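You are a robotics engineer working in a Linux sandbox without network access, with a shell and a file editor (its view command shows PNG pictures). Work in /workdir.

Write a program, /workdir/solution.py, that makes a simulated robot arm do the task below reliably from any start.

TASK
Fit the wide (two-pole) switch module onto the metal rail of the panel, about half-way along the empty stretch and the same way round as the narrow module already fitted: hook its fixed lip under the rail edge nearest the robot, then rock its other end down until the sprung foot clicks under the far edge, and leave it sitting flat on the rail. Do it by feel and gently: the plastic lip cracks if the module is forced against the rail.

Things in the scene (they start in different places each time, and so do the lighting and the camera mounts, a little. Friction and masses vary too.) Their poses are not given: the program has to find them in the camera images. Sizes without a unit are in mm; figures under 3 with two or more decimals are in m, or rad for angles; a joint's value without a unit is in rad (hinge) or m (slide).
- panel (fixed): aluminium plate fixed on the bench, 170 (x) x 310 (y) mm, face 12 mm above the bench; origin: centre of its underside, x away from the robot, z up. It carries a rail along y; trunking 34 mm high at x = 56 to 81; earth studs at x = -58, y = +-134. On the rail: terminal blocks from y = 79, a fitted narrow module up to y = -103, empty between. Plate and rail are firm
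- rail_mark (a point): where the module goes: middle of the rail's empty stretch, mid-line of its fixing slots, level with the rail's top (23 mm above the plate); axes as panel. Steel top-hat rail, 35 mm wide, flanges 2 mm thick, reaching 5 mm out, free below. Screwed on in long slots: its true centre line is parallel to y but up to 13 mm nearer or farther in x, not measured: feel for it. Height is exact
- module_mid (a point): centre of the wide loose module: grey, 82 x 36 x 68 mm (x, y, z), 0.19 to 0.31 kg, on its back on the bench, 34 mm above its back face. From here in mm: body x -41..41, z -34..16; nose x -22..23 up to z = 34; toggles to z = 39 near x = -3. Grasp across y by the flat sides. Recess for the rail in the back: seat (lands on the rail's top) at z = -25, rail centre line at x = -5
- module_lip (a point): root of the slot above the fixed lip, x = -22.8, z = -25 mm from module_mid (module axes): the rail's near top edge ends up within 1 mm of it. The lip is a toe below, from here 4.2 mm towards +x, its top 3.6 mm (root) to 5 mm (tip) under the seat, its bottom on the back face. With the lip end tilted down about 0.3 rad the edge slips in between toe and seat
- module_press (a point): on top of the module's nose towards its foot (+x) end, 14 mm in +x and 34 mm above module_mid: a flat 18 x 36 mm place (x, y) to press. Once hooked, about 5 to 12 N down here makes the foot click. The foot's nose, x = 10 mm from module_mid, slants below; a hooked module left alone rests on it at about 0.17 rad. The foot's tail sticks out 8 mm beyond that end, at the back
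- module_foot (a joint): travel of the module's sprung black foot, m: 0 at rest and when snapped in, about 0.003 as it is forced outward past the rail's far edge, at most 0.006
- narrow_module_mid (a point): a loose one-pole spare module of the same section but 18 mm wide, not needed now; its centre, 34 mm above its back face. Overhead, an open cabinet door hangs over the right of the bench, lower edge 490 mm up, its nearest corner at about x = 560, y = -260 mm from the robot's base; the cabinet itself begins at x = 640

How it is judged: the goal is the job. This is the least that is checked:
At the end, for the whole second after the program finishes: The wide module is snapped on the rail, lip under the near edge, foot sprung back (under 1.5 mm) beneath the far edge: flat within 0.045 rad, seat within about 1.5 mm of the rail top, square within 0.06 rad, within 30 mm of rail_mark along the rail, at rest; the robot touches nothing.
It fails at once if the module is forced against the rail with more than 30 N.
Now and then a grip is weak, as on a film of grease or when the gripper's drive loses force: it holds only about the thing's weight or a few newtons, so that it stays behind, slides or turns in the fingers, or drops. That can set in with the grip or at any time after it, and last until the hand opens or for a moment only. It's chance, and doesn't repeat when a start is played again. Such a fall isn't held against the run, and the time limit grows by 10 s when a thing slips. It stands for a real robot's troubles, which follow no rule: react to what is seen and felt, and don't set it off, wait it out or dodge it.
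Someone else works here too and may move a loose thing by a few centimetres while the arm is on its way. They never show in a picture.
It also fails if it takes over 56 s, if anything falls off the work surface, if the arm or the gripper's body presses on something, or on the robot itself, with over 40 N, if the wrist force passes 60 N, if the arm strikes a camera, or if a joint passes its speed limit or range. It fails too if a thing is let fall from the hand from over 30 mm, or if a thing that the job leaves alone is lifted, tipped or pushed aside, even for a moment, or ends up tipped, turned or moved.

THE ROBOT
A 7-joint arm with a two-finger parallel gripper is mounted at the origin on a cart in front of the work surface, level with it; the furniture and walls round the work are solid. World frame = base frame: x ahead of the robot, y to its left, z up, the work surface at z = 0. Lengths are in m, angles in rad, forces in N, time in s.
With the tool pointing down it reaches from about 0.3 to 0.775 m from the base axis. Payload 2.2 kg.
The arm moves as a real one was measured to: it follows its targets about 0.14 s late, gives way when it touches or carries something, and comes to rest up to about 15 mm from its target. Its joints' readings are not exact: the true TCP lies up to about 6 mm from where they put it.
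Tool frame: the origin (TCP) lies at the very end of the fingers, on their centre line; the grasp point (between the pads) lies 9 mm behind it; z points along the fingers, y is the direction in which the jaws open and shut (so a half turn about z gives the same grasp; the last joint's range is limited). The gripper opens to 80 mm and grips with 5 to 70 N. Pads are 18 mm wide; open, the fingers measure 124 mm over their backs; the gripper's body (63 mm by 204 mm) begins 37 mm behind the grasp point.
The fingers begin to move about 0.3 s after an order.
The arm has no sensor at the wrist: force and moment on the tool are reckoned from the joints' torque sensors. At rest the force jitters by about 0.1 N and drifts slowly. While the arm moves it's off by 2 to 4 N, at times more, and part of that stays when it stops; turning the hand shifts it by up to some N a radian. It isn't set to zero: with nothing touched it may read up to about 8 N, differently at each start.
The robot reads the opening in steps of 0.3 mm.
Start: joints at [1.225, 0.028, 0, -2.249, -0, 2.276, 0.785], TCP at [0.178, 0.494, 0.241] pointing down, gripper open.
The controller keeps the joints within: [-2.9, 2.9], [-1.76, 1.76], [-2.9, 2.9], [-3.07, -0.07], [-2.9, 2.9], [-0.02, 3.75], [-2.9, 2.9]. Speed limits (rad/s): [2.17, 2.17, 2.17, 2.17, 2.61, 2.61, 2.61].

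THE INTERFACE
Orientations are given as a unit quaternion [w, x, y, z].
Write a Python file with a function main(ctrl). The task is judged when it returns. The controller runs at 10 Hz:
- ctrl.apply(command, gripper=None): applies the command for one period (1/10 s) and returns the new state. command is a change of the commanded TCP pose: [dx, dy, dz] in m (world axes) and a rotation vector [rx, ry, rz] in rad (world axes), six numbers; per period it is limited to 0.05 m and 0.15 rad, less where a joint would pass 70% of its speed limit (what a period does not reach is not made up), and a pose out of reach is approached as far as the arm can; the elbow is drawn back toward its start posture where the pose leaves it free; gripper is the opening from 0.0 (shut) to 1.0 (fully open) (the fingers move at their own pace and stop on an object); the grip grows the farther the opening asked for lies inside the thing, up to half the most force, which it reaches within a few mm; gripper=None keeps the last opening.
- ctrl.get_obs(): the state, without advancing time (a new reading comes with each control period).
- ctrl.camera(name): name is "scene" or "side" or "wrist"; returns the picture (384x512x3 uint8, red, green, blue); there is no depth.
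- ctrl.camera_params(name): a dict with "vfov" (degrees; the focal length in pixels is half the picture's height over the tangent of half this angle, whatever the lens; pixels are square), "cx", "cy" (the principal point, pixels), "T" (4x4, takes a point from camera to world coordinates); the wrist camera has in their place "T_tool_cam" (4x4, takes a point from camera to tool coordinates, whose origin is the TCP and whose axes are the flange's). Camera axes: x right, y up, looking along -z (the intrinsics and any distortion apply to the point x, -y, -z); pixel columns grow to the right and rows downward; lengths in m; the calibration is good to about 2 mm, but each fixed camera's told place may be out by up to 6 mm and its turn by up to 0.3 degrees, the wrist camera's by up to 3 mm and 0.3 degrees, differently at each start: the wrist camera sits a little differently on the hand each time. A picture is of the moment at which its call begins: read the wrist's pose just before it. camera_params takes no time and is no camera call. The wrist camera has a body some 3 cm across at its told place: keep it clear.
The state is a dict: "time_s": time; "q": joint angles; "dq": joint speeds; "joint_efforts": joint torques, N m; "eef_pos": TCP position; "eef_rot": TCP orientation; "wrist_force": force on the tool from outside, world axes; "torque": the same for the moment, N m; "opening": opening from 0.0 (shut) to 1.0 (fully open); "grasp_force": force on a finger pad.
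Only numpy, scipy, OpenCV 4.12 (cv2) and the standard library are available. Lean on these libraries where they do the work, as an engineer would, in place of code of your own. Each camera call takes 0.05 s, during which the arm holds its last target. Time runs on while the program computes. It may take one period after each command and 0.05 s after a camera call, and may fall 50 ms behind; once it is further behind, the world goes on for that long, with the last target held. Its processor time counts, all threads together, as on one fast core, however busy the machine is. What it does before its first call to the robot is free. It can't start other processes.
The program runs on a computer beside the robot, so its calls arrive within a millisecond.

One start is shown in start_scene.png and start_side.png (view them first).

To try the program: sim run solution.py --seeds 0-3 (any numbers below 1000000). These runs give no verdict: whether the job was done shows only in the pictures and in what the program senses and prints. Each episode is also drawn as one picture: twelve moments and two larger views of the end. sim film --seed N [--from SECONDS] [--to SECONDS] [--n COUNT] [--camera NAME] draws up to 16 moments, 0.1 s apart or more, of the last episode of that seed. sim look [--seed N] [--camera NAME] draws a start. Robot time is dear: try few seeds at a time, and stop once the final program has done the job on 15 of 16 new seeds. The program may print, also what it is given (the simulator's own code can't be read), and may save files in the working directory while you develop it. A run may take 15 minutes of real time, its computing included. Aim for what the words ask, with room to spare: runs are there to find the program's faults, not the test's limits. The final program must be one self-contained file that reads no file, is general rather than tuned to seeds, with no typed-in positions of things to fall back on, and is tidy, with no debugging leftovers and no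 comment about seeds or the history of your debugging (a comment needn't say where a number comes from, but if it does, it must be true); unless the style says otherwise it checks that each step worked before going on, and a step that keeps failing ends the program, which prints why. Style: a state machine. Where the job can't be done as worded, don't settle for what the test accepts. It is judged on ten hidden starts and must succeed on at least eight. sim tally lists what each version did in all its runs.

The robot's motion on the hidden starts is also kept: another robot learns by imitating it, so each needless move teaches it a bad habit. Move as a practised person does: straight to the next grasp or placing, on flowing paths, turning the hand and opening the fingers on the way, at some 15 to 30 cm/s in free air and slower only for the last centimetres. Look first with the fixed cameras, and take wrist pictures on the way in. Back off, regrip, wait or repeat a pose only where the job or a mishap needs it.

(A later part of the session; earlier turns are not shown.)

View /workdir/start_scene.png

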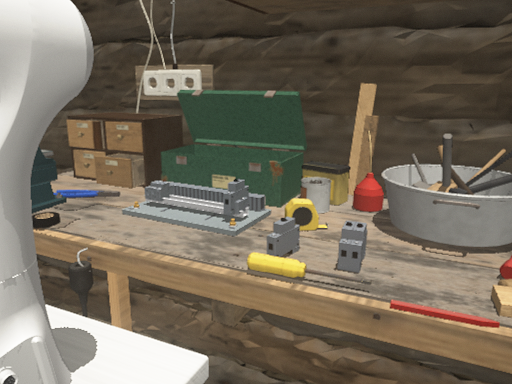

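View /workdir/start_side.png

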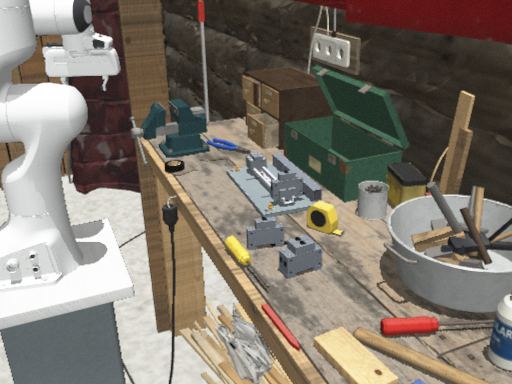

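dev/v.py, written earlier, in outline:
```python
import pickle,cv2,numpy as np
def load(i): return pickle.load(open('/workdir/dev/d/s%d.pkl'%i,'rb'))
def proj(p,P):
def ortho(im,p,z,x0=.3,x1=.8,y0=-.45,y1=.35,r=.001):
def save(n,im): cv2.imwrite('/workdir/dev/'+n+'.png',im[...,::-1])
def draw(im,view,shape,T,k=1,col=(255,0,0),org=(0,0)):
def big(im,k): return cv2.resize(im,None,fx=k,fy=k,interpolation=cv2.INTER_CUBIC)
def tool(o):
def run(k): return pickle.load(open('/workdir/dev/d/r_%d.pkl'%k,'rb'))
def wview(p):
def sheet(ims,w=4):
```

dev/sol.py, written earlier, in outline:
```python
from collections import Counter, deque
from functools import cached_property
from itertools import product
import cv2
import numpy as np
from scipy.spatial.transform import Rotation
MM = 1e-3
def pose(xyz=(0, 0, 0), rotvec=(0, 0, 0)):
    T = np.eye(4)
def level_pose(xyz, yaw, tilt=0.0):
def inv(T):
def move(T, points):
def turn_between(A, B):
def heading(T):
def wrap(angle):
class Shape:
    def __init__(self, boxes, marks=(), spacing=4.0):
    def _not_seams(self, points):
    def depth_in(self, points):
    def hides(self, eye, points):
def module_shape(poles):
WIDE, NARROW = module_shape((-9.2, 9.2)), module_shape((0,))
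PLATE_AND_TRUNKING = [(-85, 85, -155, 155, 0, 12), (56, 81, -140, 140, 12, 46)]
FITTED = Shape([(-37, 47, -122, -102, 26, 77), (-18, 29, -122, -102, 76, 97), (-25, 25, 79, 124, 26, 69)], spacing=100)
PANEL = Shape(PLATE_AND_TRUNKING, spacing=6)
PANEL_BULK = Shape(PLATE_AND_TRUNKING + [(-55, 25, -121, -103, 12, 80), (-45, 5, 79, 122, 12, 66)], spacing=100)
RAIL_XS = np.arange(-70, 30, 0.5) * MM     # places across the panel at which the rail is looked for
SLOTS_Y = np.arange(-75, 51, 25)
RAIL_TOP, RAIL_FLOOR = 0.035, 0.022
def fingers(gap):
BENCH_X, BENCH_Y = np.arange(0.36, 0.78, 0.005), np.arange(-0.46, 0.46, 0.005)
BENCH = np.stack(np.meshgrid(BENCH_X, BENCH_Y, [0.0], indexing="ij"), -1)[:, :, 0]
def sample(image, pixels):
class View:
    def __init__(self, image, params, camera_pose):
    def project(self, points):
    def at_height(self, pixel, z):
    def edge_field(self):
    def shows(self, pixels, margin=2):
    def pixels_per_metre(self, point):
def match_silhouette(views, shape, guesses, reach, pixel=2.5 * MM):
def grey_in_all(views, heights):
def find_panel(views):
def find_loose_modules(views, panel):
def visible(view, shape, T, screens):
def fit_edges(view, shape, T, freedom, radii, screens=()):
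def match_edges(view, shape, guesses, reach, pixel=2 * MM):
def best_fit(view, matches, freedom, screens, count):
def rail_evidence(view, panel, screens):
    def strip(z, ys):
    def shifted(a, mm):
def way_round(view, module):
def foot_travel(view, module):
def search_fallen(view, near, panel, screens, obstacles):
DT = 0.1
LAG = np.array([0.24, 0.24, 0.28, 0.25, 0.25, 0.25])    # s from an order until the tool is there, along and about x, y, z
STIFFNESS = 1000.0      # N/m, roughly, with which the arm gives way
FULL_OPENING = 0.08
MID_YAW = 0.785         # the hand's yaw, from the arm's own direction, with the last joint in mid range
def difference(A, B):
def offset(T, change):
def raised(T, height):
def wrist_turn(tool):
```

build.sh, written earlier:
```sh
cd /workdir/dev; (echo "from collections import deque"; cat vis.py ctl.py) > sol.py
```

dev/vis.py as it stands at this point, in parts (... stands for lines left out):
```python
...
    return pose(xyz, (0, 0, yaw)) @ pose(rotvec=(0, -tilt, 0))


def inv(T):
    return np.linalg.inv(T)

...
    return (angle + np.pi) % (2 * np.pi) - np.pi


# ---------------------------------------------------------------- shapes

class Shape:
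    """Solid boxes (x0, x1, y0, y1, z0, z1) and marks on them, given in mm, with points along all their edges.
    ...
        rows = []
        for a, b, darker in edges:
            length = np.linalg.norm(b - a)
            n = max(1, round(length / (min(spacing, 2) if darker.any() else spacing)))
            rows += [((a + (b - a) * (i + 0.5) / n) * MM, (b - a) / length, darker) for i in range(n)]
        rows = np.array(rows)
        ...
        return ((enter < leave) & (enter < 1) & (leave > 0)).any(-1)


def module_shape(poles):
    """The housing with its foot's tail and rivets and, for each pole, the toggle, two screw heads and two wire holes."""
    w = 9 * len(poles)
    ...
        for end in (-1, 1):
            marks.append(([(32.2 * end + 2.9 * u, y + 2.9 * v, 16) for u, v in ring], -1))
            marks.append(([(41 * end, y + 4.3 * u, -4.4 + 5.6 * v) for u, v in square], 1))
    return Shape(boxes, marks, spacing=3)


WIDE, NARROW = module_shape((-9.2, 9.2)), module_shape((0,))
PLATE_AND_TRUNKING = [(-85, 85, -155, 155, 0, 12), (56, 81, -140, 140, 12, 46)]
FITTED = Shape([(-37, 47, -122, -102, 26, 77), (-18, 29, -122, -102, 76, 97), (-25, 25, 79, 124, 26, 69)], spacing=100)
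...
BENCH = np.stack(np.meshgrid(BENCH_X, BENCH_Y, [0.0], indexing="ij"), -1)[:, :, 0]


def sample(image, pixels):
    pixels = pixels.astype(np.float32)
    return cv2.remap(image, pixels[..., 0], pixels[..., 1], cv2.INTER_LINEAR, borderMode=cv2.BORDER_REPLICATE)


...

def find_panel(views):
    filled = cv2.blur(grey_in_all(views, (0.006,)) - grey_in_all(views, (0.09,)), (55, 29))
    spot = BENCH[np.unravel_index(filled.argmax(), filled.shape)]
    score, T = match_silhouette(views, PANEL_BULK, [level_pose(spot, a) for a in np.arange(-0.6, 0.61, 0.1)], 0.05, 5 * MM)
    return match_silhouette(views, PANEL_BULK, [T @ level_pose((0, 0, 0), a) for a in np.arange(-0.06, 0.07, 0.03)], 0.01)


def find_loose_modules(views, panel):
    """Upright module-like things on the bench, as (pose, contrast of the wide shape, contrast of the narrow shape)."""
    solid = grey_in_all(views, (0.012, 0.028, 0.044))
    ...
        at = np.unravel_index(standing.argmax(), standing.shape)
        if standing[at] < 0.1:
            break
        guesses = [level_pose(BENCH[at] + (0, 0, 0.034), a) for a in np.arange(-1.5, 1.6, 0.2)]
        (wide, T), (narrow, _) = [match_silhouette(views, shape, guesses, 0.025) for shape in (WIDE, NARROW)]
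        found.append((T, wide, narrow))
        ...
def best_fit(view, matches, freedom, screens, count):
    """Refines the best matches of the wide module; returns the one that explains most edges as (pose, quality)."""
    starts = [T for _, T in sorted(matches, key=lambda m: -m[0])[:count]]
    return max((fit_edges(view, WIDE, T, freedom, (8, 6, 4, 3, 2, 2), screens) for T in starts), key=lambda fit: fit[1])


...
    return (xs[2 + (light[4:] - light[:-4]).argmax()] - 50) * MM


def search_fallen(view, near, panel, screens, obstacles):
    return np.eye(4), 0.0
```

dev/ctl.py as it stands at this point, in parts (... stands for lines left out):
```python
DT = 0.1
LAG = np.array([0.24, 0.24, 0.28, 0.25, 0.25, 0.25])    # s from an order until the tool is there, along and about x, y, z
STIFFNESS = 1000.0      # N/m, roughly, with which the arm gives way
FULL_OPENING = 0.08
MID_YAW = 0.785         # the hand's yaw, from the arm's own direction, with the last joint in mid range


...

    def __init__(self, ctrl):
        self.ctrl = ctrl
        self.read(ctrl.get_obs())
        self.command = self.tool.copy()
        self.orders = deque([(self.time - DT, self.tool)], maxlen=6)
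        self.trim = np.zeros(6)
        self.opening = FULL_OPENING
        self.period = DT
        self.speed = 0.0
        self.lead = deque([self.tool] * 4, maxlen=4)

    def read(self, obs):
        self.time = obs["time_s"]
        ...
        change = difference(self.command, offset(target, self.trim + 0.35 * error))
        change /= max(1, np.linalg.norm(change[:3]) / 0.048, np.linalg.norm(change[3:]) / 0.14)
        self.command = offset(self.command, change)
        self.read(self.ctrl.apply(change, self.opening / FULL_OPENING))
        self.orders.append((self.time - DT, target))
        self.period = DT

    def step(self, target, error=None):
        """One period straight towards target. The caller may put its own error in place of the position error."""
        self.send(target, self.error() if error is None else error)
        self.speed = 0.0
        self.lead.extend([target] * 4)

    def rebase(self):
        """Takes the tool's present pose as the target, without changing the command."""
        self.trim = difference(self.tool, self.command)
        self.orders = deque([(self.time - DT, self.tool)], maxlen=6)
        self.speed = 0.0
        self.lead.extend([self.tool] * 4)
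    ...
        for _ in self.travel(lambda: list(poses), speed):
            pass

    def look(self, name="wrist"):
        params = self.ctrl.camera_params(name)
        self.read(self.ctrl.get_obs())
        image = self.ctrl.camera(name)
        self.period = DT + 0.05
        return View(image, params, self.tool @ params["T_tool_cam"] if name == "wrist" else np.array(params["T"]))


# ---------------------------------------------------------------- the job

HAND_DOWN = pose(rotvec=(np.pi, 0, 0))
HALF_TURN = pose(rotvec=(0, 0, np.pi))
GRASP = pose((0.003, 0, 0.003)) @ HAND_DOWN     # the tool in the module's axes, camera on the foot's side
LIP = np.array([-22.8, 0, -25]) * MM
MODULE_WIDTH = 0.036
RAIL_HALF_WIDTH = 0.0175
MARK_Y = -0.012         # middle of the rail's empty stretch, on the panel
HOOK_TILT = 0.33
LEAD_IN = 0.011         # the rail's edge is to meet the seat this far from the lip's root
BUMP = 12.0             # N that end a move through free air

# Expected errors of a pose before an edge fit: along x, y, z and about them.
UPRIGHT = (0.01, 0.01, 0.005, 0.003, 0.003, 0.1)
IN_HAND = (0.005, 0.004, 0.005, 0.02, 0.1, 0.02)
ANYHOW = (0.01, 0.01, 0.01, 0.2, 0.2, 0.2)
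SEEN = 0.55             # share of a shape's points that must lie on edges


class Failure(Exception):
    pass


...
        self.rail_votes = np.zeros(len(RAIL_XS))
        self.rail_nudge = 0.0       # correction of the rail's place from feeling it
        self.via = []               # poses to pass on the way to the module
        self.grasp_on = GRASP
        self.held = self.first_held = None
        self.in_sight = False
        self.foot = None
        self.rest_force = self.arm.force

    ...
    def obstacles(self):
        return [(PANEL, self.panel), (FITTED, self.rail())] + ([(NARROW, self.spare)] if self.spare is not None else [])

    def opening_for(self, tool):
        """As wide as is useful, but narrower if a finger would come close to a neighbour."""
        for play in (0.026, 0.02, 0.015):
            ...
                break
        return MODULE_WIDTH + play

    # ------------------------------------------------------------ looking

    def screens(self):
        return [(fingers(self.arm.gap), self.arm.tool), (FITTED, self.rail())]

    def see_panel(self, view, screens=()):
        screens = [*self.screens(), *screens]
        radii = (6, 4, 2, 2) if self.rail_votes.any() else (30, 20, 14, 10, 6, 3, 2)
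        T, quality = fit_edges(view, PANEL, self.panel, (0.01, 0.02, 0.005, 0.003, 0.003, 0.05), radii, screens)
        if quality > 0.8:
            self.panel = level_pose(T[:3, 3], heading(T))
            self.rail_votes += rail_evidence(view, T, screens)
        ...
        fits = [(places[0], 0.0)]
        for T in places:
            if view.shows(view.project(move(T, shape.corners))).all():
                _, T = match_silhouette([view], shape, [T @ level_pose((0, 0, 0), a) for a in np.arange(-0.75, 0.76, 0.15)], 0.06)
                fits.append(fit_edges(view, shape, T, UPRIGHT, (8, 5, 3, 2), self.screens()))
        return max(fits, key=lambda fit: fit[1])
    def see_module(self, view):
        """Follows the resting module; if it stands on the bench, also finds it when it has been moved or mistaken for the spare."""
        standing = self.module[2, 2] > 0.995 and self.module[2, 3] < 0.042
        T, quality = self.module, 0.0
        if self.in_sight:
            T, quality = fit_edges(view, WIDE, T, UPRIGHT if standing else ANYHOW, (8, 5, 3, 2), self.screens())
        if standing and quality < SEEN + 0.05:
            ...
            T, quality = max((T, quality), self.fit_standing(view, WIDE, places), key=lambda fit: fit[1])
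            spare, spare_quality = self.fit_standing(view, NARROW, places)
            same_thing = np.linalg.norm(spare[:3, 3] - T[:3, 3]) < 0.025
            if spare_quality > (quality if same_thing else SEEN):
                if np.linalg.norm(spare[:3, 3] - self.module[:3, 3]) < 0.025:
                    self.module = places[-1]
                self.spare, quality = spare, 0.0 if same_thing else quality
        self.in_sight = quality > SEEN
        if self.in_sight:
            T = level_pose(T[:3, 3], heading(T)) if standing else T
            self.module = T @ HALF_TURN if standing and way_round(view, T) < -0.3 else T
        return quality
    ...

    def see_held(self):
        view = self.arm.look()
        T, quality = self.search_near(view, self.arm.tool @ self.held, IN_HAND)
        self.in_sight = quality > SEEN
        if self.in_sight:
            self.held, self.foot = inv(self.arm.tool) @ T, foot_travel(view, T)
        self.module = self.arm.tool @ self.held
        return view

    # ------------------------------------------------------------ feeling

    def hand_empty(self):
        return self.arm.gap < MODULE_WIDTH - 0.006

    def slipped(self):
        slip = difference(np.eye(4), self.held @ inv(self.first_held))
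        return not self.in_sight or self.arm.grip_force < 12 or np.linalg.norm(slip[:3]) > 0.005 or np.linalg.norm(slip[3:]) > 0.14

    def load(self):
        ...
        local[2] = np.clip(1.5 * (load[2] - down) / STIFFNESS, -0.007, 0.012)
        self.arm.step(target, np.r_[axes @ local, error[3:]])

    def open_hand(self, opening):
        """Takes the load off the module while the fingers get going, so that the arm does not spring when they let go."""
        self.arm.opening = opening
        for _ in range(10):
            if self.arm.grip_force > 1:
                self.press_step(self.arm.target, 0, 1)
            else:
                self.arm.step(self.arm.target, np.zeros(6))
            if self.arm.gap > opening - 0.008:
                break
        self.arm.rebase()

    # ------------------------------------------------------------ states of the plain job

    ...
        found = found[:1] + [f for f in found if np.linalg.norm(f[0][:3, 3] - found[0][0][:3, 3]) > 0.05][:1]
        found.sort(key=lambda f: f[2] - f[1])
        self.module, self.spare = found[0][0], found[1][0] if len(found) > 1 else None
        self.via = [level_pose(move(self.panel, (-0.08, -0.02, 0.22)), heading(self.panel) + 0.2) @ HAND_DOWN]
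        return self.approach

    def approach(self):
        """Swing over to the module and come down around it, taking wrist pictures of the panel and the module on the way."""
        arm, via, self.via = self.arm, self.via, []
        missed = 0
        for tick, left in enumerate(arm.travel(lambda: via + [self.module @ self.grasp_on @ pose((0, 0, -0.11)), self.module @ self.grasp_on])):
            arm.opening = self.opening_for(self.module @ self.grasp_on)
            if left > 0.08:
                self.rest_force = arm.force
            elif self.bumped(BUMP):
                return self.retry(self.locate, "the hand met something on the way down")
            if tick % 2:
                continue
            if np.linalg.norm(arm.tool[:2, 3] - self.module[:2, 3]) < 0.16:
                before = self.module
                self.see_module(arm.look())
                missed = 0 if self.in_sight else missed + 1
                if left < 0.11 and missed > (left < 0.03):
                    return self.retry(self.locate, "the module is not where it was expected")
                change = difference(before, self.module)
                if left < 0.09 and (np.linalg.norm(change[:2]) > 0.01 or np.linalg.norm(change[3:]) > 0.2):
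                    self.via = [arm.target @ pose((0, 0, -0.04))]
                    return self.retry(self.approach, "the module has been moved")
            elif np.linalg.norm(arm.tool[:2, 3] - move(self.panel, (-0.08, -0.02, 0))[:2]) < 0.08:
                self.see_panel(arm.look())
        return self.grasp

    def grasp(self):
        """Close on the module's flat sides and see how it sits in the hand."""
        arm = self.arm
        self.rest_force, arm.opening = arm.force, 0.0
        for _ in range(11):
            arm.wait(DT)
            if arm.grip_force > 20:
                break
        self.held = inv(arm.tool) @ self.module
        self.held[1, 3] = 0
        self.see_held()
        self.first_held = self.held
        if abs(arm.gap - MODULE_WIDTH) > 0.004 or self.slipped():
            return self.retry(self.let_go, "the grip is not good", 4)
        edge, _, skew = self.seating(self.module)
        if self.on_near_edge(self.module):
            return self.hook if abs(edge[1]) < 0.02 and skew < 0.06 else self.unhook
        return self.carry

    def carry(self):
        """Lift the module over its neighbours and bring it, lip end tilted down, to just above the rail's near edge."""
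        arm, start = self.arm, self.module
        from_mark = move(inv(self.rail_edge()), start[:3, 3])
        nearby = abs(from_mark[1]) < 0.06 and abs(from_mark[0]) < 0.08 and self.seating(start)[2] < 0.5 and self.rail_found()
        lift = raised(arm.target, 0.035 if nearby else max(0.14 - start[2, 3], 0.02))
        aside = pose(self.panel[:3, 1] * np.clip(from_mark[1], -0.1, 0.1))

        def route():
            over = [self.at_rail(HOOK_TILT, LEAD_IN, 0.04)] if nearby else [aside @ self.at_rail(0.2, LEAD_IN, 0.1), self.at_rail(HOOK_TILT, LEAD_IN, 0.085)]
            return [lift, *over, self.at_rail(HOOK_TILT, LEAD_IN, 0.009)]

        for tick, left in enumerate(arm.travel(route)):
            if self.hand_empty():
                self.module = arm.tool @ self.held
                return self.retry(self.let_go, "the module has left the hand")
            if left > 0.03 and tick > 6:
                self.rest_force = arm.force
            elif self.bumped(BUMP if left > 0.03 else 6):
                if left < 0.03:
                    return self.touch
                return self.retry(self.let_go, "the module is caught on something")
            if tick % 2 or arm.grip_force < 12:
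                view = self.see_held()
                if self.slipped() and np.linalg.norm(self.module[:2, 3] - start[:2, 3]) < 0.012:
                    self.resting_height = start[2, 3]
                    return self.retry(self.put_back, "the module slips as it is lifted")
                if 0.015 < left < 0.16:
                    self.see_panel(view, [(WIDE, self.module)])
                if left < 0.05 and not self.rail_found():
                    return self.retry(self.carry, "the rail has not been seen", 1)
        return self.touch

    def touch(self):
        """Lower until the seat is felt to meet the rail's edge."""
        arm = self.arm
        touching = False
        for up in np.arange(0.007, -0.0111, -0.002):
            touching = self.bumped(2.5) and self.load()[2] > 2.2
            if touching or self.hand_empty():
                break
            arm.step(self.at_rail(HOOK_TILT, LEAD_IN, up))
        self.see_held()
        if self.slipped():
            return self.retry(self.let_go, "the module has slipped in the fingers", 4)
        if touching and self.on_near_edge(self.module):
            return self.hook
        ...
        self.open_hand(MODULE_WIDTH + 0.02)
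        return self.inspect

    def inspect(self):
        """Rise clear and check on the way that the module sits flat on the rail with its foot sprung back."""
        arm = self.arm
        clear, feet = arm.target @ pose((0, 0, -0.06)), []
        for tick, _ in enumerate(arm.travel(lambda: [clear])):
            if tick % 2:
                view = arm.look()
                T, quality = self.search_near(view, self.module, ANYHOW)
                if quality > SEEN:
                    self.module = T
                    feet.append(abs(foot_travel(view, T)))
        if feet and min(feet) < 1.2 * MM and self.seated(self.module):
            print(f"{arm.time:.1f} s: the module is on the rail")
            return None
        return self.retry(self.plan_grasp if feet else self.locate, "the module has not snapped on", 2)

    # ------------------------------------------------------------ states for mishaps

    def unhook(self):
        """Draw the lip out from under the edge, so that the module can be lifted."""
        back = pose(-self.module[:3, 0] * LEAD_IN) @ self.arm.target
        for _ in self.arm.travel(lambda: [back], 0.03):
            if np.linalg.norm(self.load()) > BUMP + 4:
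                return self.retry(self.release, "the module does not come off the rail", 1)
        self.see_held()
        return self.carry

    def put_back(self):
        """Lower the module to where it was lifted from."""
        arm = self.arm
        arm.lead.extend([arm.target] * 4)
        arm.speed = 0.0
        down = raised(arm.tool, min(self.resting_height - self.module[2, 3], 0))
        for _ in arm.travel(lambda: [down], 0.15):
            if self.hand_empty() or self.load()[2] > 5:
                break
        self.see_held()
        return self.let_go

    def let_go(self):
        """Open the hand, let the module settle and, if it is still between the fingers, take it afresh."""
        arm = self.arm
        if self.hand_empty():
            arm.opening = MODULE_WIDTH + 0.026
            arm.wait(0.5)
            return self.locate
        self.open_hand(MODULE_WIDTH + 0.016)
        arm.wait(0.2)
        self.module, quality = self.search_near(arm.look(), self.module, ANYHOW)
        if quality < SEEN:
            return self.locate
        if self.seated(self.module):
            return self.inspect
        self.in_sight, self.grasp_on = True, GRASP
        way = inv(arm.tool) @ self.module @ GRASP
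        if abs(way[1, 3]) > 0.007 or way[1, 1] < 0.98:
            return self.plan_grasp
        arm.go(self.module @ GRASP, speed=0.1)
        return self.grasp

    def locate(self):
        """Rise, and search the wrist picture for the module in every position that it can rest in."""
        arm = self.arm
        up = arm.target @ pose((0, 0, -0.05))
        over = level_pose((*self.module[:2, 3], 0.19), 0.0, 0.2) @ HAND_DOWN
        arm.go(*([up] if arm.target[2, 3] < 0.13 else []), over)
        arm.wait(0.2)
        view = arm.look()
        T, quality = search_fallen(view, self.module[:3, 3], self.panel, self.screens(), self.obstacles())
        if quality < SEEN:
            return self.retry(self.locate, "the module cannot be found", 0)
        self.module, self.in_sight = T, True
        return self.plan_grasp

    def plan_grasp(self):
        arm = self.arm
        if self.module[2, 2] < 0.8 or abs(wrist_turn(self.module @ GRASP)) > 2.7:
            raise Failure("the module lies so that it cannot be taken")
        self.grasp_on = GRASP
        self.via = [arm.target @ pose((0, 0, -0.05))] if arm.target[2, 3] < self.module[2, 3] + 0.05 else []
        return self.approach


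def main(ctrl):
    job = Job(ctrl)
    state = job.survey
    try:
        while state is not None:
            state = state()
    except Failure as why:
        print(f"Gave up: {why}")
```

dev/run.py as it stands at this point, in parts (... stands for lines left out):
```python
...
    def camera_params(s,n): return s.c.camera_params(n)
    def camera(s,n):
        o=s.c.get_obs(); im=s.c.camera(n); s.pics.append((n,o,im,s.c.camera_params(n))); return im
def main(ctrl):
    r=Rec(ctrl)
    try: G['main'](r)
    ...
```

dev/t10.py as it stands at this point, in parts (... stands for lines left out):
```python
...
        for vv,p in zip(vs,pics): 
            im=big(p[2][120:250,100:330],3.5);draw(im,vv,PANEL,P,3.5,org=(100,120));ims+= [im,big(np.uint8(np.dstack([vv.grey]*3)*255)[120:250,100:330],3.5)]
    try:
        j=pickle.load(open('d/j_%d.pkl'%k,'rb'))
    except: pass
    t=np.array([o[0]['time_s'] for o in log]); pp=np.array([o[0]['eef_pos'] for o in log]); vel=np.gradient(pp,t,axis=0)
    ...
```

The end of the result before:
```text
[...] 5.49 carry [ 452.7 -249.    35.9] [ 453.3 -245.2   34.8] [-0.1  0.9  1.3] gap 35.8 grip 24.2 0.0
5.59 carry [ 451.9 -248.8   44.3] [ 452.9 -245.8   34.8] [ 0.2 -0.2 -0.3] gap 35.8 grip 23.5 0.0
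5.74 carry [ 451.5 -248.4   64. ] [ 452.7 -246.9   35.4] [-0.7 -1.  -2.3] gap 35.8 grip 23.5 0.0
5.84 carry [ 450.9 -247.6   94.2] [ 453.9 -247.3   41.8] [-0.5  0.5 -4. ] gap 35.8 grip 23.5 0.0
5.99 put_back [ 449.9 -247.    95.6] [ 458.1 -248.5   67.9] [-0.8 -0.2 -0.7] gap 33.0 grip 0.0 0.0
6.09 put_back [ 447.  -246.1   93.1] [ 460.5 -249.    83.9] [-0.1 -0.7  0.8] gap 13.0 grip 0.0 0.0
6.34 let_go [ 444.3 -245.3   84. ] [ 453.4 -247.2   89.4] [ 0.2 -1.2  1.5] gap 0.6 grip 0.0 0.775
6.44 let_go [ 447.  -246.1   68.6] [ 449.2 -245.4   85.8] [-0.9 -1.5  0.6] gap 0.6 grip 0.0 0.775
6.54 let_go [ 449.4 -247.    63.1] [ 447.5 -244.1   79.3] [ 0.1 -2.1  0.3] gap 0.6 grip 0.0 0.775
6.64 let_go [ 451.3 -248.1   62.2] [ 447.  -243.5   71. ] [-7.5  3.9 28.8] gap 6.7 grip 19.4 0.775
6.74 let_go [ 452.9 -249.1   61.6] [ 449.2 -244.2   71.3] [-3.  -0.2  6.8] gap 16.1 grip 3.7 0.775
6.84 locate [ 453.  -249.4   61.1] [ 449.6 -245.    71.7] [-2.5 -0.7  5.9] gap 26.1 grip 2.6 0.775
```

```bash
cd /workdir/dev; python3 - <<'E'
s=open('vis.py').read()
s=s[:s.index("def search_fallen")]
s+='''def search_fallen(view, near, panel, screens, others):
    """Looks around a place for the wide module lying on any of its faces, or leaning; returns (pose, quality)."""

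    def laid(place, turn):
        floor = 0.025 if (np.abs(move(inv(panel), place)[:2]) < (0.085, 0.155)).all() else 0.0
        return pose((*place[:2], floor - move(turn, WIDE.corners)[..., 2].min())) @ turn

    def free(matches, count):
        matches = [m for m in matches if all(shape.depth_in(move(inv(at), m[1][None, :3, 3])) < -0.008 for shape, at in others)]
        return sorted(matches, key=lambda m: -m[0])[:count]

    faces = [pose(rotvec=np.pi / 2 * np.array(axis)) for axis in ((0, 0, 0), (1, 0, 0), (-1, 0, 0), (0, 1, 0), (0, -1, 0))]
    leans = [pose(rotvec=0.35 * np.array(axis)) for axis in ((1, 0, 0), (-1, 0, 0), (0, 1, 0), (0, -1, 0))]
    places = [near + (x, y, 0) for x, y in product((-0.1, 0, 0.1), (-0.11, 0, 0.11))]
    best = (None, 0.0)
    for rests in (faces, [lean @ face for lean, face in product(leans, faces[:3])]):
        turns = [pose(rotvec=(0, 0, yaw)) @ rest for rest in rests for yaw in np.arange(24) * np.pi / 12]
        rough = []
        for place in places:
            rough += match_edges(view, WIDE_OUTLINE, [laid(place, turn) for turn in turns], 0.06, 3 * MM)
        fine = []
        for _, T in free(rough, 40):
            turn = pose(-T[:3, 3]) @ T
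            guesses = [laid(T[:3, 3], pose(rotvec=(0, 0, yaw)) @ turn @ flip) for yaw in (-0.1, 0, 0.1) for flip in (np.eye(4), HALF_TURN)]
            fine += match_edges(view, WIDE, guesses, 0.012)
        best = max(best, best_fit(view, free(fine, 30), ANYHOW, screens, 30), key=lambda fit: fit[1])
        if best[1] > SEEN + 0.1:
            break
    return best
'''
s=s.replace("    return max((fit_edges(view, WIDE, T, freedom, (8, 6, 4, 3, 2, 2), screens) for T in starts), key=lambda fit: fit[1])",
"    fits = [fit_edges(view, WIDE, T, freedom, (8, 6, 4, 3, 2, 2), screens) for T in starts]\n    return max(fits, key=lambda fit: fit[1], default=(None, 0.0))")
s=s.replace("def module_shape(poles):","def module_shape(poles, spacing):").replace("Shape(boxes, marks, spacing=3)","Shape(boxes, marks, spacing)")
s=s.replace("WIDE, NARROW = module_shape((-9.2, 9.2)), module_shape((0,))","WIDE, WIDE_OUTLINE, NARROW = module_shape((-9.2, 9.2), 3), module_shape((-9.2, 9.2), 5), module_shape((0,), 3)")
s=s.replace("(min(spacing, 2) if darker.any() else spacing)","(spacing * 2 / 3 if darker.any() else spacing)")
s=s.replace('''# ---------------------------------------------------------------- shapes
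''','''HAND_DOWN = pose(rotvec=(np.pi, 0, 0))
HALF_TURN = pose(rotvec=(0, 0, np.pi))


# ---------------------------------------------------------------- shapes
''')
s=s.replace('''

def sample(''','''
# Expected errors of a pose before an edge fit: along x, y, z and about them.
UPRIGHT = (0.01, 0.01, 0.005, 0.003, 0.003, 0.1)
IN_HAND = (0.005, 0.004, 0.005, 0.02, 0.1, 0.02)
ANYHOW = (0.01, 0.01, 0.01, 0.2, 0.2, 0.2)
SEEN = 0.55     # share of a shape's points that must lie on edges in a sharp picture


def sample(''')
a=s.index("    spot = BENCH[np.unravel_index(filled"); b=s.index("def find_loose_modules")
s=s[:a]+'''    T = pose(BENCH[np.unravel_index(filled.argmax(), filled.shape)])
    for turn, reach, pixel in ((0.1, 0.08, 5 * MM), (0.03, 0.04, 3 * MM), (0.01, 0.01, 2.5 * MM)):
        contrast, T = match_silhouette(views, PANEL_BULK, turned(T, turn, 5), reach, pixel)
    return contrast, T


'''+s[b:]
s=s.replace("guesses = [level_pose(BENCH[at] + (0, 0, 0.034), a) for a in np.arange(-1.5, 1.6, 0.2)]","guesses = turned(pose(BENCH[at] + (0, 0, 0.034)), 0.2, 7)")
s=s.replace('''def inv(T):''','''def turned(T, step, count):
    """The pose turned about its z axis by up to count steps either way."""
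    return [T @ pose(rotvec=(0, 0, step * i)) for i in range(-count, count + 1)]


def inv(T):''')
open('vis.py','w').write(s)

s=open('ctl.py').read()
a=s.index("HAND_DOWN = pose"); b=s.index("GRASP = pose"); s=s[:a]+s[b:]
a=s.index("# Expected errors"); b=s.index("class Failure"); s=s[:a]+"\n"+s[b:]
s=s.replace("MODULE_WIDTH = 0.036","MODULE_WIDTH, NOSE_LENGTH = 0.036, 0.045")
s=s.replace('''FULL_OPENING = 0.08
''','''PICTURE_AGE = 0.008     # s by which the middle of a picture's exposure is earlier than its call
FULL_OPENING = 0.08
''')
s=s.replace('''        self.read(ctrl.get_obs())
        self.command''','''        self.read(ctrl.get_obs())
        self.velocity = np.zeros(6)
        self.command''')
s=s.replace('''        self.read(self.ctrl.apply(change, self.opening / FULL_OPENING))
''','''        time, tool = self.time, self.tool
        self.read(self.ctrl.apply(change, self.opening / FULL_OPENING))
        self.velocity = difference(tool, self.tool) / max(self.time - time, DT)
''')
a=s.index("    def look(self"); b=s.index("# ---------------------------------------------------------------- the job")
s=s[:a]+'''    def look(self, name="wrist"):
        """Takes a picture; pictured is then the tool's pose in it."""
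        params = self.ctrl.camera_params(name)
        self.read(self.ctrl.get_obs())
        image = self.ctrl.camera(name)
        self.period = DT + 0.05
        self.pictured = offset(self.tool, -PICTURE_AGE * self.velocity)
        return View(image, params, self.pictured @ params["T_tool_cam"] if name == "wrist" else np.array(params["T"]))


'''+s[b:]
s=s.replace("        self.command = self.tool.copy()\n","        self.command = self.pictured = self.tool\n")
s=s.replace('''        self.send(target, self.error() if error is None else error)
        self.speed = 0.0
        self.lead.extend([target] * 4)
''','''        self.send(target, self.error() if error is None else error)
        self.halt()

    def halt(self):
        """Lets the present target stand."""
        self.speed = 0.0
        self.lead.extend([self.target] * 4)
''')
s=s.replace('''        self.speed = 0.0
        self.lead.extend([self.tool] * 4)
''','''        self.halt()
''')
s=s.replace("(fingers(self.arm.gap), self.arm.tool)","(fingers(self.arm.gap), self.arm.pictured)")
s=s.replace('''        radii = (6, 4, 2, 2) if self.rail_votes.any() else (30, 20, 14, 10, 6, 3, 2)
        T, quality = fit_edges(view, PANEL, self.panel, (0.01, 0.02, 0.005, 0.003, 0.003, 0.05), radii, screens)
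        if quality > 0.8:''','''        T, radii = self.panel, (6, 4, 2, 2)
        if not self.rail_found():
            T, radii = match_silhouette([view], PANEL_BULK, turned(T, 0.03, 5), 0.06, 4 * MM)[1], (14, 10, 6, 3, 2)
        T, quality = fit_edges(view, PANEL, T, (0.01, 0.02, 0.005, 0.003, 0.003, 0.05), radii, screens)
        if quality > 0.75:''')
s=s.replace("[T @ level_pose((0, 0, 0), a) for a in np.arange(-0.75, 0.76, 0.15)], 0.06)","turned(T, 0.15, 5), 0.06)")
s=s.replace('''        T, quality = self.module, 0.0
        if self.in_sight:''','''        enough = SEEN - 0.6 * min(np.linalg.norm(self.arm.velocity[:3]), 0.25)      # motion blurs the edges
        T, quality = self.module, 0.0
        if self.in_sight:''')
s=s.replace("(quality if same_thing else SEEN)","(quality if same_thing else enough)")
s=s.replace('''        self.in_sight = quality > SEEN
        if self.in_sight:
            T = level''','''        self.in_sight = quality > enough
        if self.in_sight:
            T = level''')
s=s.replace("self.search_near(view, self.arm.tool @ self.held, IN_HAND)","self.search_near(view, self.arm.pictured @ self.held, IN_HAND)")
s=s.replace("self.held, self.foot = inv(self.arm.tool) @ T","self.held, self.foot = inv(self.arm.pictured) @ T")
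s=s.replace("        self.module = self.arm.tool @ self.held\n        return view","        self.module = self.arm.pictured @ self.held\n        return view")
s=s.replace('''        return self.arm.gap < MODULE_WIDTH - 0.006
''','''        return self.arm.gap < MODULE_WIDTH - 0.004

    def grip_fading(self):
        return self.arm.grip_force < max(0.88 * self.first_grip, 20)
''')
s=s.replace("self.arm.grip_force < 12 or np","self.grip_fading() or np")
s=s.replace("        self.in_sight = False\n","        self.first_grip = 0.0\n        self.lifted_from = None     # the module's pose before it was lifted\n        self.in_sight = False\n",1)
s=s.replace("        self.grasp_on = GRASP\n        self.held","        self.grasp_on, self.grasp_width = GRASP, MODULE_WIDTH\n        self.held")
a=s.index("    def opening_for"); b=s.index("    # ------------------------------------------------------------ looking")
s=s[:a]+'''    def clearance(self, tool, points):
        """Least distance of points on the hand from the panel, its parts and the spare module."""
        return -max(shape.depth_in(move(inv(at) @ tool, points)).max() for shape, at in self.obstacles())

    def opening_for(self, tool):
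        """As wide as is useful, but narrower if a finger would come close to a neighbour."""
        for play in (0.026, 0.02, 0.015):
            if self.clearance(tool, finger_backs(self.grasp_width + play)) > 0.005:
                break
        return self.grasp_width + play

'''+s[b:]
s=s.replace('''class Failure''','''HAND_BODY = np.array(list(product((-0.032, 0, 0.032), np.linspace(-0.102, 0.102, 17), (-0.046, -0.07))))


def finger_backs(gap):
    return np.array([(x, side * (gap / 2 + 0.012 + 0.28 * z), -z) for x, side, z in product((-0.01, 0.01), (-1, 1), np.arange(0, 0.04, 0.006))])


def lowest_point(module):
    return move(module, WIDE.corners)[..., 2].min()


class Failure''')
a=s.index("    def approach(self)"); b=s.index("    def touch(self)")
s=s[:a]+'''    def approach(self):
        """Swing over to the module and come down around it, taking wrist pictures of the panel and the module on the way."""
        arm, via, self.via = self.arm, self.via, []
        standoff = np.clip(np.linalg.norm(arm.target[:3, 3] - (self.module @ self.grasp_on)[:3, 3]), 0.05, 0.11)
        missed = 0

        def route():
            goal = self.module @ self.grasp_on
            return via + [goal @ pose((0, 0, -standoff)), goal]

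        for tick, left in enumerate(arm.travel(route)):
            arm.opening = self.opening_for(self.module @ self.grasp_on)
            if left > 0.08:
                self.rest_force = arm.force
            elif self.bumped(BUMP):
                return self.retry(self.locate, "the hand met something on the way down", 2)
            if tick % 2:
                continue
            if np.linalg.norm(arm.tool[:2, 3] - self.module[:2, 3]) < 0.16:
                before = self.module
                self.see_module(arm.look())
                missed = 0 if self.in_sight else missed + 1
                if 0.02 < left < 0.075 and missed > 1:
                    return self.retry(self.locate, "the module is not where it was expected")
                change = difference(before, self.module)
                if left < 0.08 and (np.linalg.norm(change[:2]) > 0.01 or np.linalg.norm(change[3:]) > 0.2):
                    arm.halt()
                    self.via = [arm.target @ pose((0, 0, -0.04))]
                    return self.retry(self.approach, "the module has been moved")
            elif np.linalg.norm(arm.tool[:2, 3] - move(self.panel, PANEL_VIEW)[:2]) < 0.08:
                self.see_panel(arm.look())
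        return self.grasp if self.grasp_on is GRASP else self.stand_up

    def grasp(self):
        """Close on the module's flat sides and see how it sits in the hand."""
        arm = self.arm
        closed = self.close_hand()
        self.held = inv(arm.tool) @ self.module
        self.held[1, 3] = 0
        self.see_held()
        self.first_held = self.held
        if not closed or self.slipped():
            return self.retry(self.let_go, "the grip is not good", 4)
        if self.on_near_edge(self.module):
            edge, _, skew = self.seating(self.module)
            return self.hook if abs(edge[1]) < 0.02 and skew < 0.06 else self.unhook
        return self.carry

    def carry(self):
        """Lift the module over its neighbours and bring it, lip end tilted down, to just above the rail's near edge."""
        arm = self.arm
        start = self.lifted_from = self.module
        from_mark = move(inv(self.rail_edge()), start[:3, 3])
        nearby = abs(from_mark[1]) < 0.06 and abs(from_mark[0]) < 0.08 and self.seating(start)[2] < 0.5 and self.rail_found()
        lift = raised(arm.target, 0.035 if nearby else max(0.14 - start[2, 3], 0.02))
        aside = pose(self.panel[:3, 1] * np.clip(from_mark[1], -0.1, 0.1))

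        def route():
            over = [aside @ self.at_rail(0.2, LEAD_IN, 0.1), self.at_rail(HOOK_TILT, LEAD_IN, 0.085)]
            return [lift, *([self.at_rail(HOOK_TILT, LEAD_IN, 0.04)] if nearby else over), self.at_rail(HOOK_TILT, LEAD_IN, 0.009)]

        for tick, left in enumerate(arm.travel(route)):
            if self.hand_empty():
                self.module = arm.tool @ self.held
                return self.retry(self.let_go, "the module has left the hand")
            if left > 0.03 and tick > 6:
                self.rest_force = arm.force
            elif self.bumped(BUMP if left > 0.03 else 6):
                return self.touch if left <= 0.03 else self.retry(self.put_back, "the module is caught on something")
            if tick % 2 or self.grip_fading():
                view = self.see_held()
                if self.slipped() and np.linalg.norm(self.module[:2, 3] - start[:2, 3]) < 0.015 and left > 0.04:
                    return self.retry(self.put_back, "the grip gives way as the module is lifted", 4)
                if 0.015 < left < 0.16:
                    self.see_panel(view, [(WIDE, self.module)])
                if left < 0.05 and not self.rail_found():
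                    return self.retry(self.carry, "the rail has not been seen", 1)
        return self.touch

'''+s[b:]
s=s.replace("level_pose(move(self.panel, (-0.08, -0.02, 0.22)),","level_pose(move(self.panel, PANEL_VIEW),")
s=s.replace("HOOK_TILT = 0.33","PANEL_VIEW = (-0.08, -0.02, 0.22)       # where, in the panel's axes, the hand passes it on the way to the module\nHOOK_TILT = 0.33")
s=s.replace('''    def open_hand(self''','''    def close_hand(self):
        """Returns whether the fingers have closed firmly on something of the expected width."""
        arm = self.arm
        self.rest_force, arm.opening = arm.force, 0.0
        for _ in range(11):
            arm.wait(DT)
            if arm.grip_force > 30:
                break
        self.first_grip = arm.grip_force
        return arm.grip_force > 20 and abs(arm.gap - self.grasp_width) < 0.004

    def open_hand(self''')
a=s.index("    def inspect(self)"); b=s.index("    # ------------------------------------------------------------ states for mishaps")
s=s[:a]+'''    def inspect(self):
        """Rise clear and check that the module sits flat on the rail with its foot sprung back."""
        arm = self.arm
        clear, feet = arm.target @ pose((0, 0, -0.06)), []

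        def look():
            view = arm.look()
            T, quality = self.search_near(view, self.module, ANYHOW)
            if quality > SEEN:
                self.module = T
                feet.append(abs(foot_travel(view, T)))
            return quality > SEEN

        for tick, _ in enumerate(arm.travel(lambda: [clear])):
            if tick in (1, 3):
                look()
        arm.wait(0.3)
        self.in_sight = look()
        if self.in_sight and min(feet) < 1.2 * MM and self.seated(self.module):
            print(f"{arm.time:.1f} s: the module is on the rail")
            return None
        return self.retry(self.plan_grasp if self.in_sight else self.locate, "the module has not snapped on", 2)

'''+s[b:]
a=s.index("    def put_back(self)"); b=s.index("def main(ctrl)")
s=s[:a]+'''    def put_back(self):
        """Stop lifting and, if the module has come along, lower it to where it was."""
        arm = self.arm
        arm.halt()
        if (arm.target @ self.held)[2, 3] - self.lifted_from[2, 3] > 0.015:
            for _ in range(4):
                if not self.hand_empty():
                    arm.wait(DT)
            if not self.hand_empty():
                self.see_held()
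                self.lower(raised(arm.tool, lowest_point(self.lifted_from) - lowest_point(self.module) - 0.003))
        self.module = self.lifted_from if self.hand_empty() else arm.tool @ self.held
        return self.let_go

    def let_go(self):
        """Open the hand, let the module settle and, if it is still between the fingers, take it afresh."""
        arm = self.arm
        self.open_hand(MODULE_WIDTH + 0.018)
        arm.wait(0.2)
        T, quality = self.search_near(arm.look(), self.module, ANYHOW)
        if quality < SEEN:
            return self.locate
        self.module, self.in_sight = T, True
        if self.seated(T):
            return self.inspect
        way = inv(arm.tool) @ T @ GRASP
        if abs(way[1, 3]) > 0.007 or way[1, 1] < 0.98 or T[2, 2] < 0.8:
            return self.plan_grasp
        arm.go(T @ GRASP, speed=0.12)
        return self.grasp

    def locate(self):
        """Rise, and search the wrist picture for the module in every position that it can rest in."""
        arm = self.arm
        why = "the module cannot be found"
        near = np.array([min(self.module[0, 3], self.panel[0, 3] - 0.08), self.module[1, 3] + (0, 0.15, -0.15)[self.tries[why]], 0])
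        arm.halt()
        up = [raised(arm.target, 0.14 - arm.target[2, 3])] if arm.target[2, 3] < 0.12 else []
        arm.go(*up, level_pose(near + (-0.07, 0, 0.19), 0.0, 0.35) @ HAND_DOWN)
        arm.opening = FULL_OPENING
        arm.wait(0.3)
        T, quality = search_fallen(arm.look(), near, self.panel, self.screens(), self.obstacles())
        if quality < SEEN:
            return self.retry(self.locate, why, 2)
        self.module, self.in_sight = T, True
        self.tries[why] = 0
        return self.plan_grasp

    def plan_grasp(self):
        """Choose the plain grasp if the module stands so that it can be had, or else one by which to stand it up."""
        arm, module = self.arm, self.module
        up = module[2, :3]
        if up[2] > 0.8:
            options = [(GRASP, MODULE_WIDTH), (GRASP @ HALF_TURN, MODULE_WIDTH)]
        elif up[2] < -0.5:
            options = []
        elif abs(up[1]) > abs(up[0]):
            options = [(lying_grasp((0.0005, np.sign(up[1]) * y, 0.032), (0, np.sign(up[1]), 0), lean), NOSE_LENGTH) for lean, y in ((0.35, 0.004), (0.2, 0.01))]
        else:
            options = [(lying_grasp((np.sign(up[0]) * 0.02, 0, 0.006), (np.sign(up[0]), 0, 0), 0.35), MODULE_WIDTH)]
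        for self.grasp_on, self.grasp_width in options:
            tool = module @ self.grasp_on
            hand = np.vstack([HAND_BODY, finger_backs(self.grasp_width + 0.015)])
            if abs(wrist_turn(tool)) < 2.7 and self.clearance(tool, hand) > 0:
                self.via = [arm.target @ pose((0, 0, -0.04))] if arm.target[2, 3] < module[2, 3] + 0.045 else []
                return self.approach
        raise Failure("the module has come to lie where the hand cannot take it")

    def stand_up(self):
        """Lift the fallen or reversed module, turn it and set it down on its back in front of the panel."""
        arm = self.arm
        if not self.close_hand():
            self.open_hand(self.grasp_width + 0.02)
            return self.retry(self.locate, "the grip is not good", 4)
        self.held = inv(arm.tool) @ self.module
        tilt = 0.0 if self.module[2, 2] > 0.8 else 0.98
        down = self.panel @ level_pose((-0.135, MARK_Y + 0.04, 0), np.pi / 2, tilt) @ HAND_DOWN
        down = raised(down, -lowest_point(down @ self.held))
        for _ in arm.travel(lambda: [raised(arm_start, 0.13), raised(down, 0.11), raised(down, 0.015)], 0.2):
            if arm.gap < self.grasp_width - 0.005:
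                self.module = arm.tool @ self.held
                return self.retry(self.locate, "the module has left the hand")
        self.lower(raised(down, -0.008))
        self.module = arm.tool @ self.held
        self.open_hand(FULL_OPENING)
        arm.go(arm.target @ pose((0, 0, -0.05)))
        return self.retry(self.locate, "the module had to be stood up", 2)


'''.replace("        for _ in arm.travel(lambda: [raised(arm_start, 0.13), raised(down, 0.11), raised(down, 0.015)], 0.2):","        route = [raised(arm.target, 0.14), raised(down, 0.12), raised(down, 0.015)]\n        for _ in arm.travel(lambda: route, 0.2):")+s[b:]
s=s.replace('''    def close_hand(self''','''    def lower(self, goal):
        """Moves down to goal, but stops if the module lands or is lost first."""
        self.rest_force = self.arm.force
        for _ in self.arm.travel(lambda: [goal], 0.06):
            if self.hand_empty() or self.bumped(4):
                break
        self.arm.halt()

    def close_hand(self''')
s=s.replace('''def lowest_point''','''def lying_grasp(point, up, lean):
    """Tool pose, in the module's axes, on a module whose axis up points upward: camera on the nose's side and leaning that way."""
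    nose = np.array([0, 0, 1.0])
    level = np.eye(4)
    level[:3] = np.c_[nose, np.cross(up, nose), up, point]
    return level @ pose(rotvec=(0, lean, 0)) @ HAND_DOWN @ pose((0, 0, 0.009))


def lowest_point''')
s=s.replace('''        self.arm.opening = opening
        for _ in range(10):
            if self.arm.grip_force > 1:
                self.press_step(self.arm.target, 0, 1)
            else:
                self.arm.step(self.arm.target, np.zeros(6))
            if self.arm.gap > opening - 0.008:
                break
        self.arm.rebase()
''','''        arm = self.arm
        arm.opening = opening
        for _ in range(12):
            if arm.grip_force > 1 and not self.hand_empty():
                self.press_step(arm.target, 0, 1)
            else:
                arm.step(arm.target, np.zeros(6))
            if arm.gap > opening - 0.008:
                break
        arm.rebase()
''')
open('ctl.py','w').write(s)
E
sed -i 's/turn_over/stand_up/' run.py; sh build.sh; cat > t11.py <<'E'
from v import *
from sol import *
import re,time,sys
np.set_printoptions(precision=2)
ims=[]
for k in list(map(int,re.findall(r'LOG (\d+)',open('o_drop.txt').read())))+[6345895600,5479917000]:
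    p=run(k)[1][-1]; M,P,R,S=pickle.load(open('d/j_%d.pkl'%k,'rb')); v=wview(p); t=time.process_time()
    near=np.array([min(M[0,3],P[0,3]-.08),M[1,3],0])
    T,q=search_fallen(v,near,P,[(fingers(p[1]['opening']*.08),tool(p[1])),(FITTED,R)],[(PANEL,P),(FITTED,R),(NARROW,S)])
    print(k,'q%.2f'%q,T[:3,3]*1e3,T[2,:3],time.process_time()-t)
    im=p[2].copy(); draw(im,v,WIDE_OUTLINE,T); ims.append(im)
save('a',sheet(ims,3))
E
OMP_NUM_THREADS=1 python3 t11.py;OMP_NUM_THREADS=1 python3 t10.py | cut -c1-36
```

View /workdir/dev/a.png

```text
8059717501 q0.55 [ 513.45 -228.72   19.63] [0.07 0.99 0.09] 5.548657903
6240605001 q0.76 [551.64  50.94  29.64] [-0.01  0.    1.  ] 1.747538822
7485087501 q0.65 [576.22 -77.41  10.13] [-0.02  1.    0.02] 5.431228128000001
6521792601 q0.55 [420.42 143.85   8.25] [ 0.01  1.   -0.02] 5.311445649000001
5320919901 q0.55 [433.85 300.46  33.48] [ 0.4  -0.92 -0.04] 5.029553853000003
5734956901 q0.75 [ 485.35 -166.41   14.9 ] [-0.    1.    0.02] 1.7717196410000007
6345895600 q0.80 [ 451.34 -246.03   28.43] [-0.  0.  1.] 1.744612141000001
5479917000 q0.76 [ 462.35 -242.59   29.49] [-0.  0.  1.] 1.7301400450000024
3 0.65 [-3.4  4.5 -5.8] 0.46 [ 0.6  
4 0.75 [-3.   8.5  0.7] 0.48 [ 1.  -
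5 0.69 [-2.9 13.2 24.9] 0.49 [  1.1 
6 0.75 [ 8.1 14.1  1.5] 0.48 [  0.1 
7 0.69 [-5.2  8.1  0.4] 0.44 [-1.2  
8 0.62 [ 0.4  0.8 -4.5] 0.47 [ 0.4 -
9 0.62 [ -7.5  12.3 -12.3] 0.46 [  0
10 0.59 [ 5.6 13.1  7.8] 0.48 [ 1.6 
20 0.62 [-3.9  1.4  2.4] 0.49 [ 0.1 
21 0.47 [-14.2  -3.7  -0.7] 0.59 [ 1
22 0.61 [ -4.1   7.2 -13.5] 0.42 [ -
23 0.66 [-2.2  5.8 -5.8] 0.49 [ 1.8 
24 0.64 [-13.1  -1.1  17. ] 0.44 [-1
25 0.52 [ 0.1 13.  24.9] 0.45 [ 0.1 
26 0.67 [-6.   8.4 27.9] 0.44 [  2. 
27 0.70 [-1.7  8.1 -0.1] 0.44 [ 2.3 
28 0.70 [ -9.8   2.2 -10.4] 0.43 [ -
29 0.62 [ 3.8 11.7  0. ] 0.47 [ 3.8 
30 0.76 [0.9 8.6 2.5] 0.44 [ 0.9 -3.
31 0.54 [ -8.1   8.5 -27.8] 0.44 [-0
32 0.65 [-3.9 12.4 -1.5] 0.48 [ 0.1 
33 0.73 [-6.4 -0.6 -8.8] 0.45 [ 1.6
```

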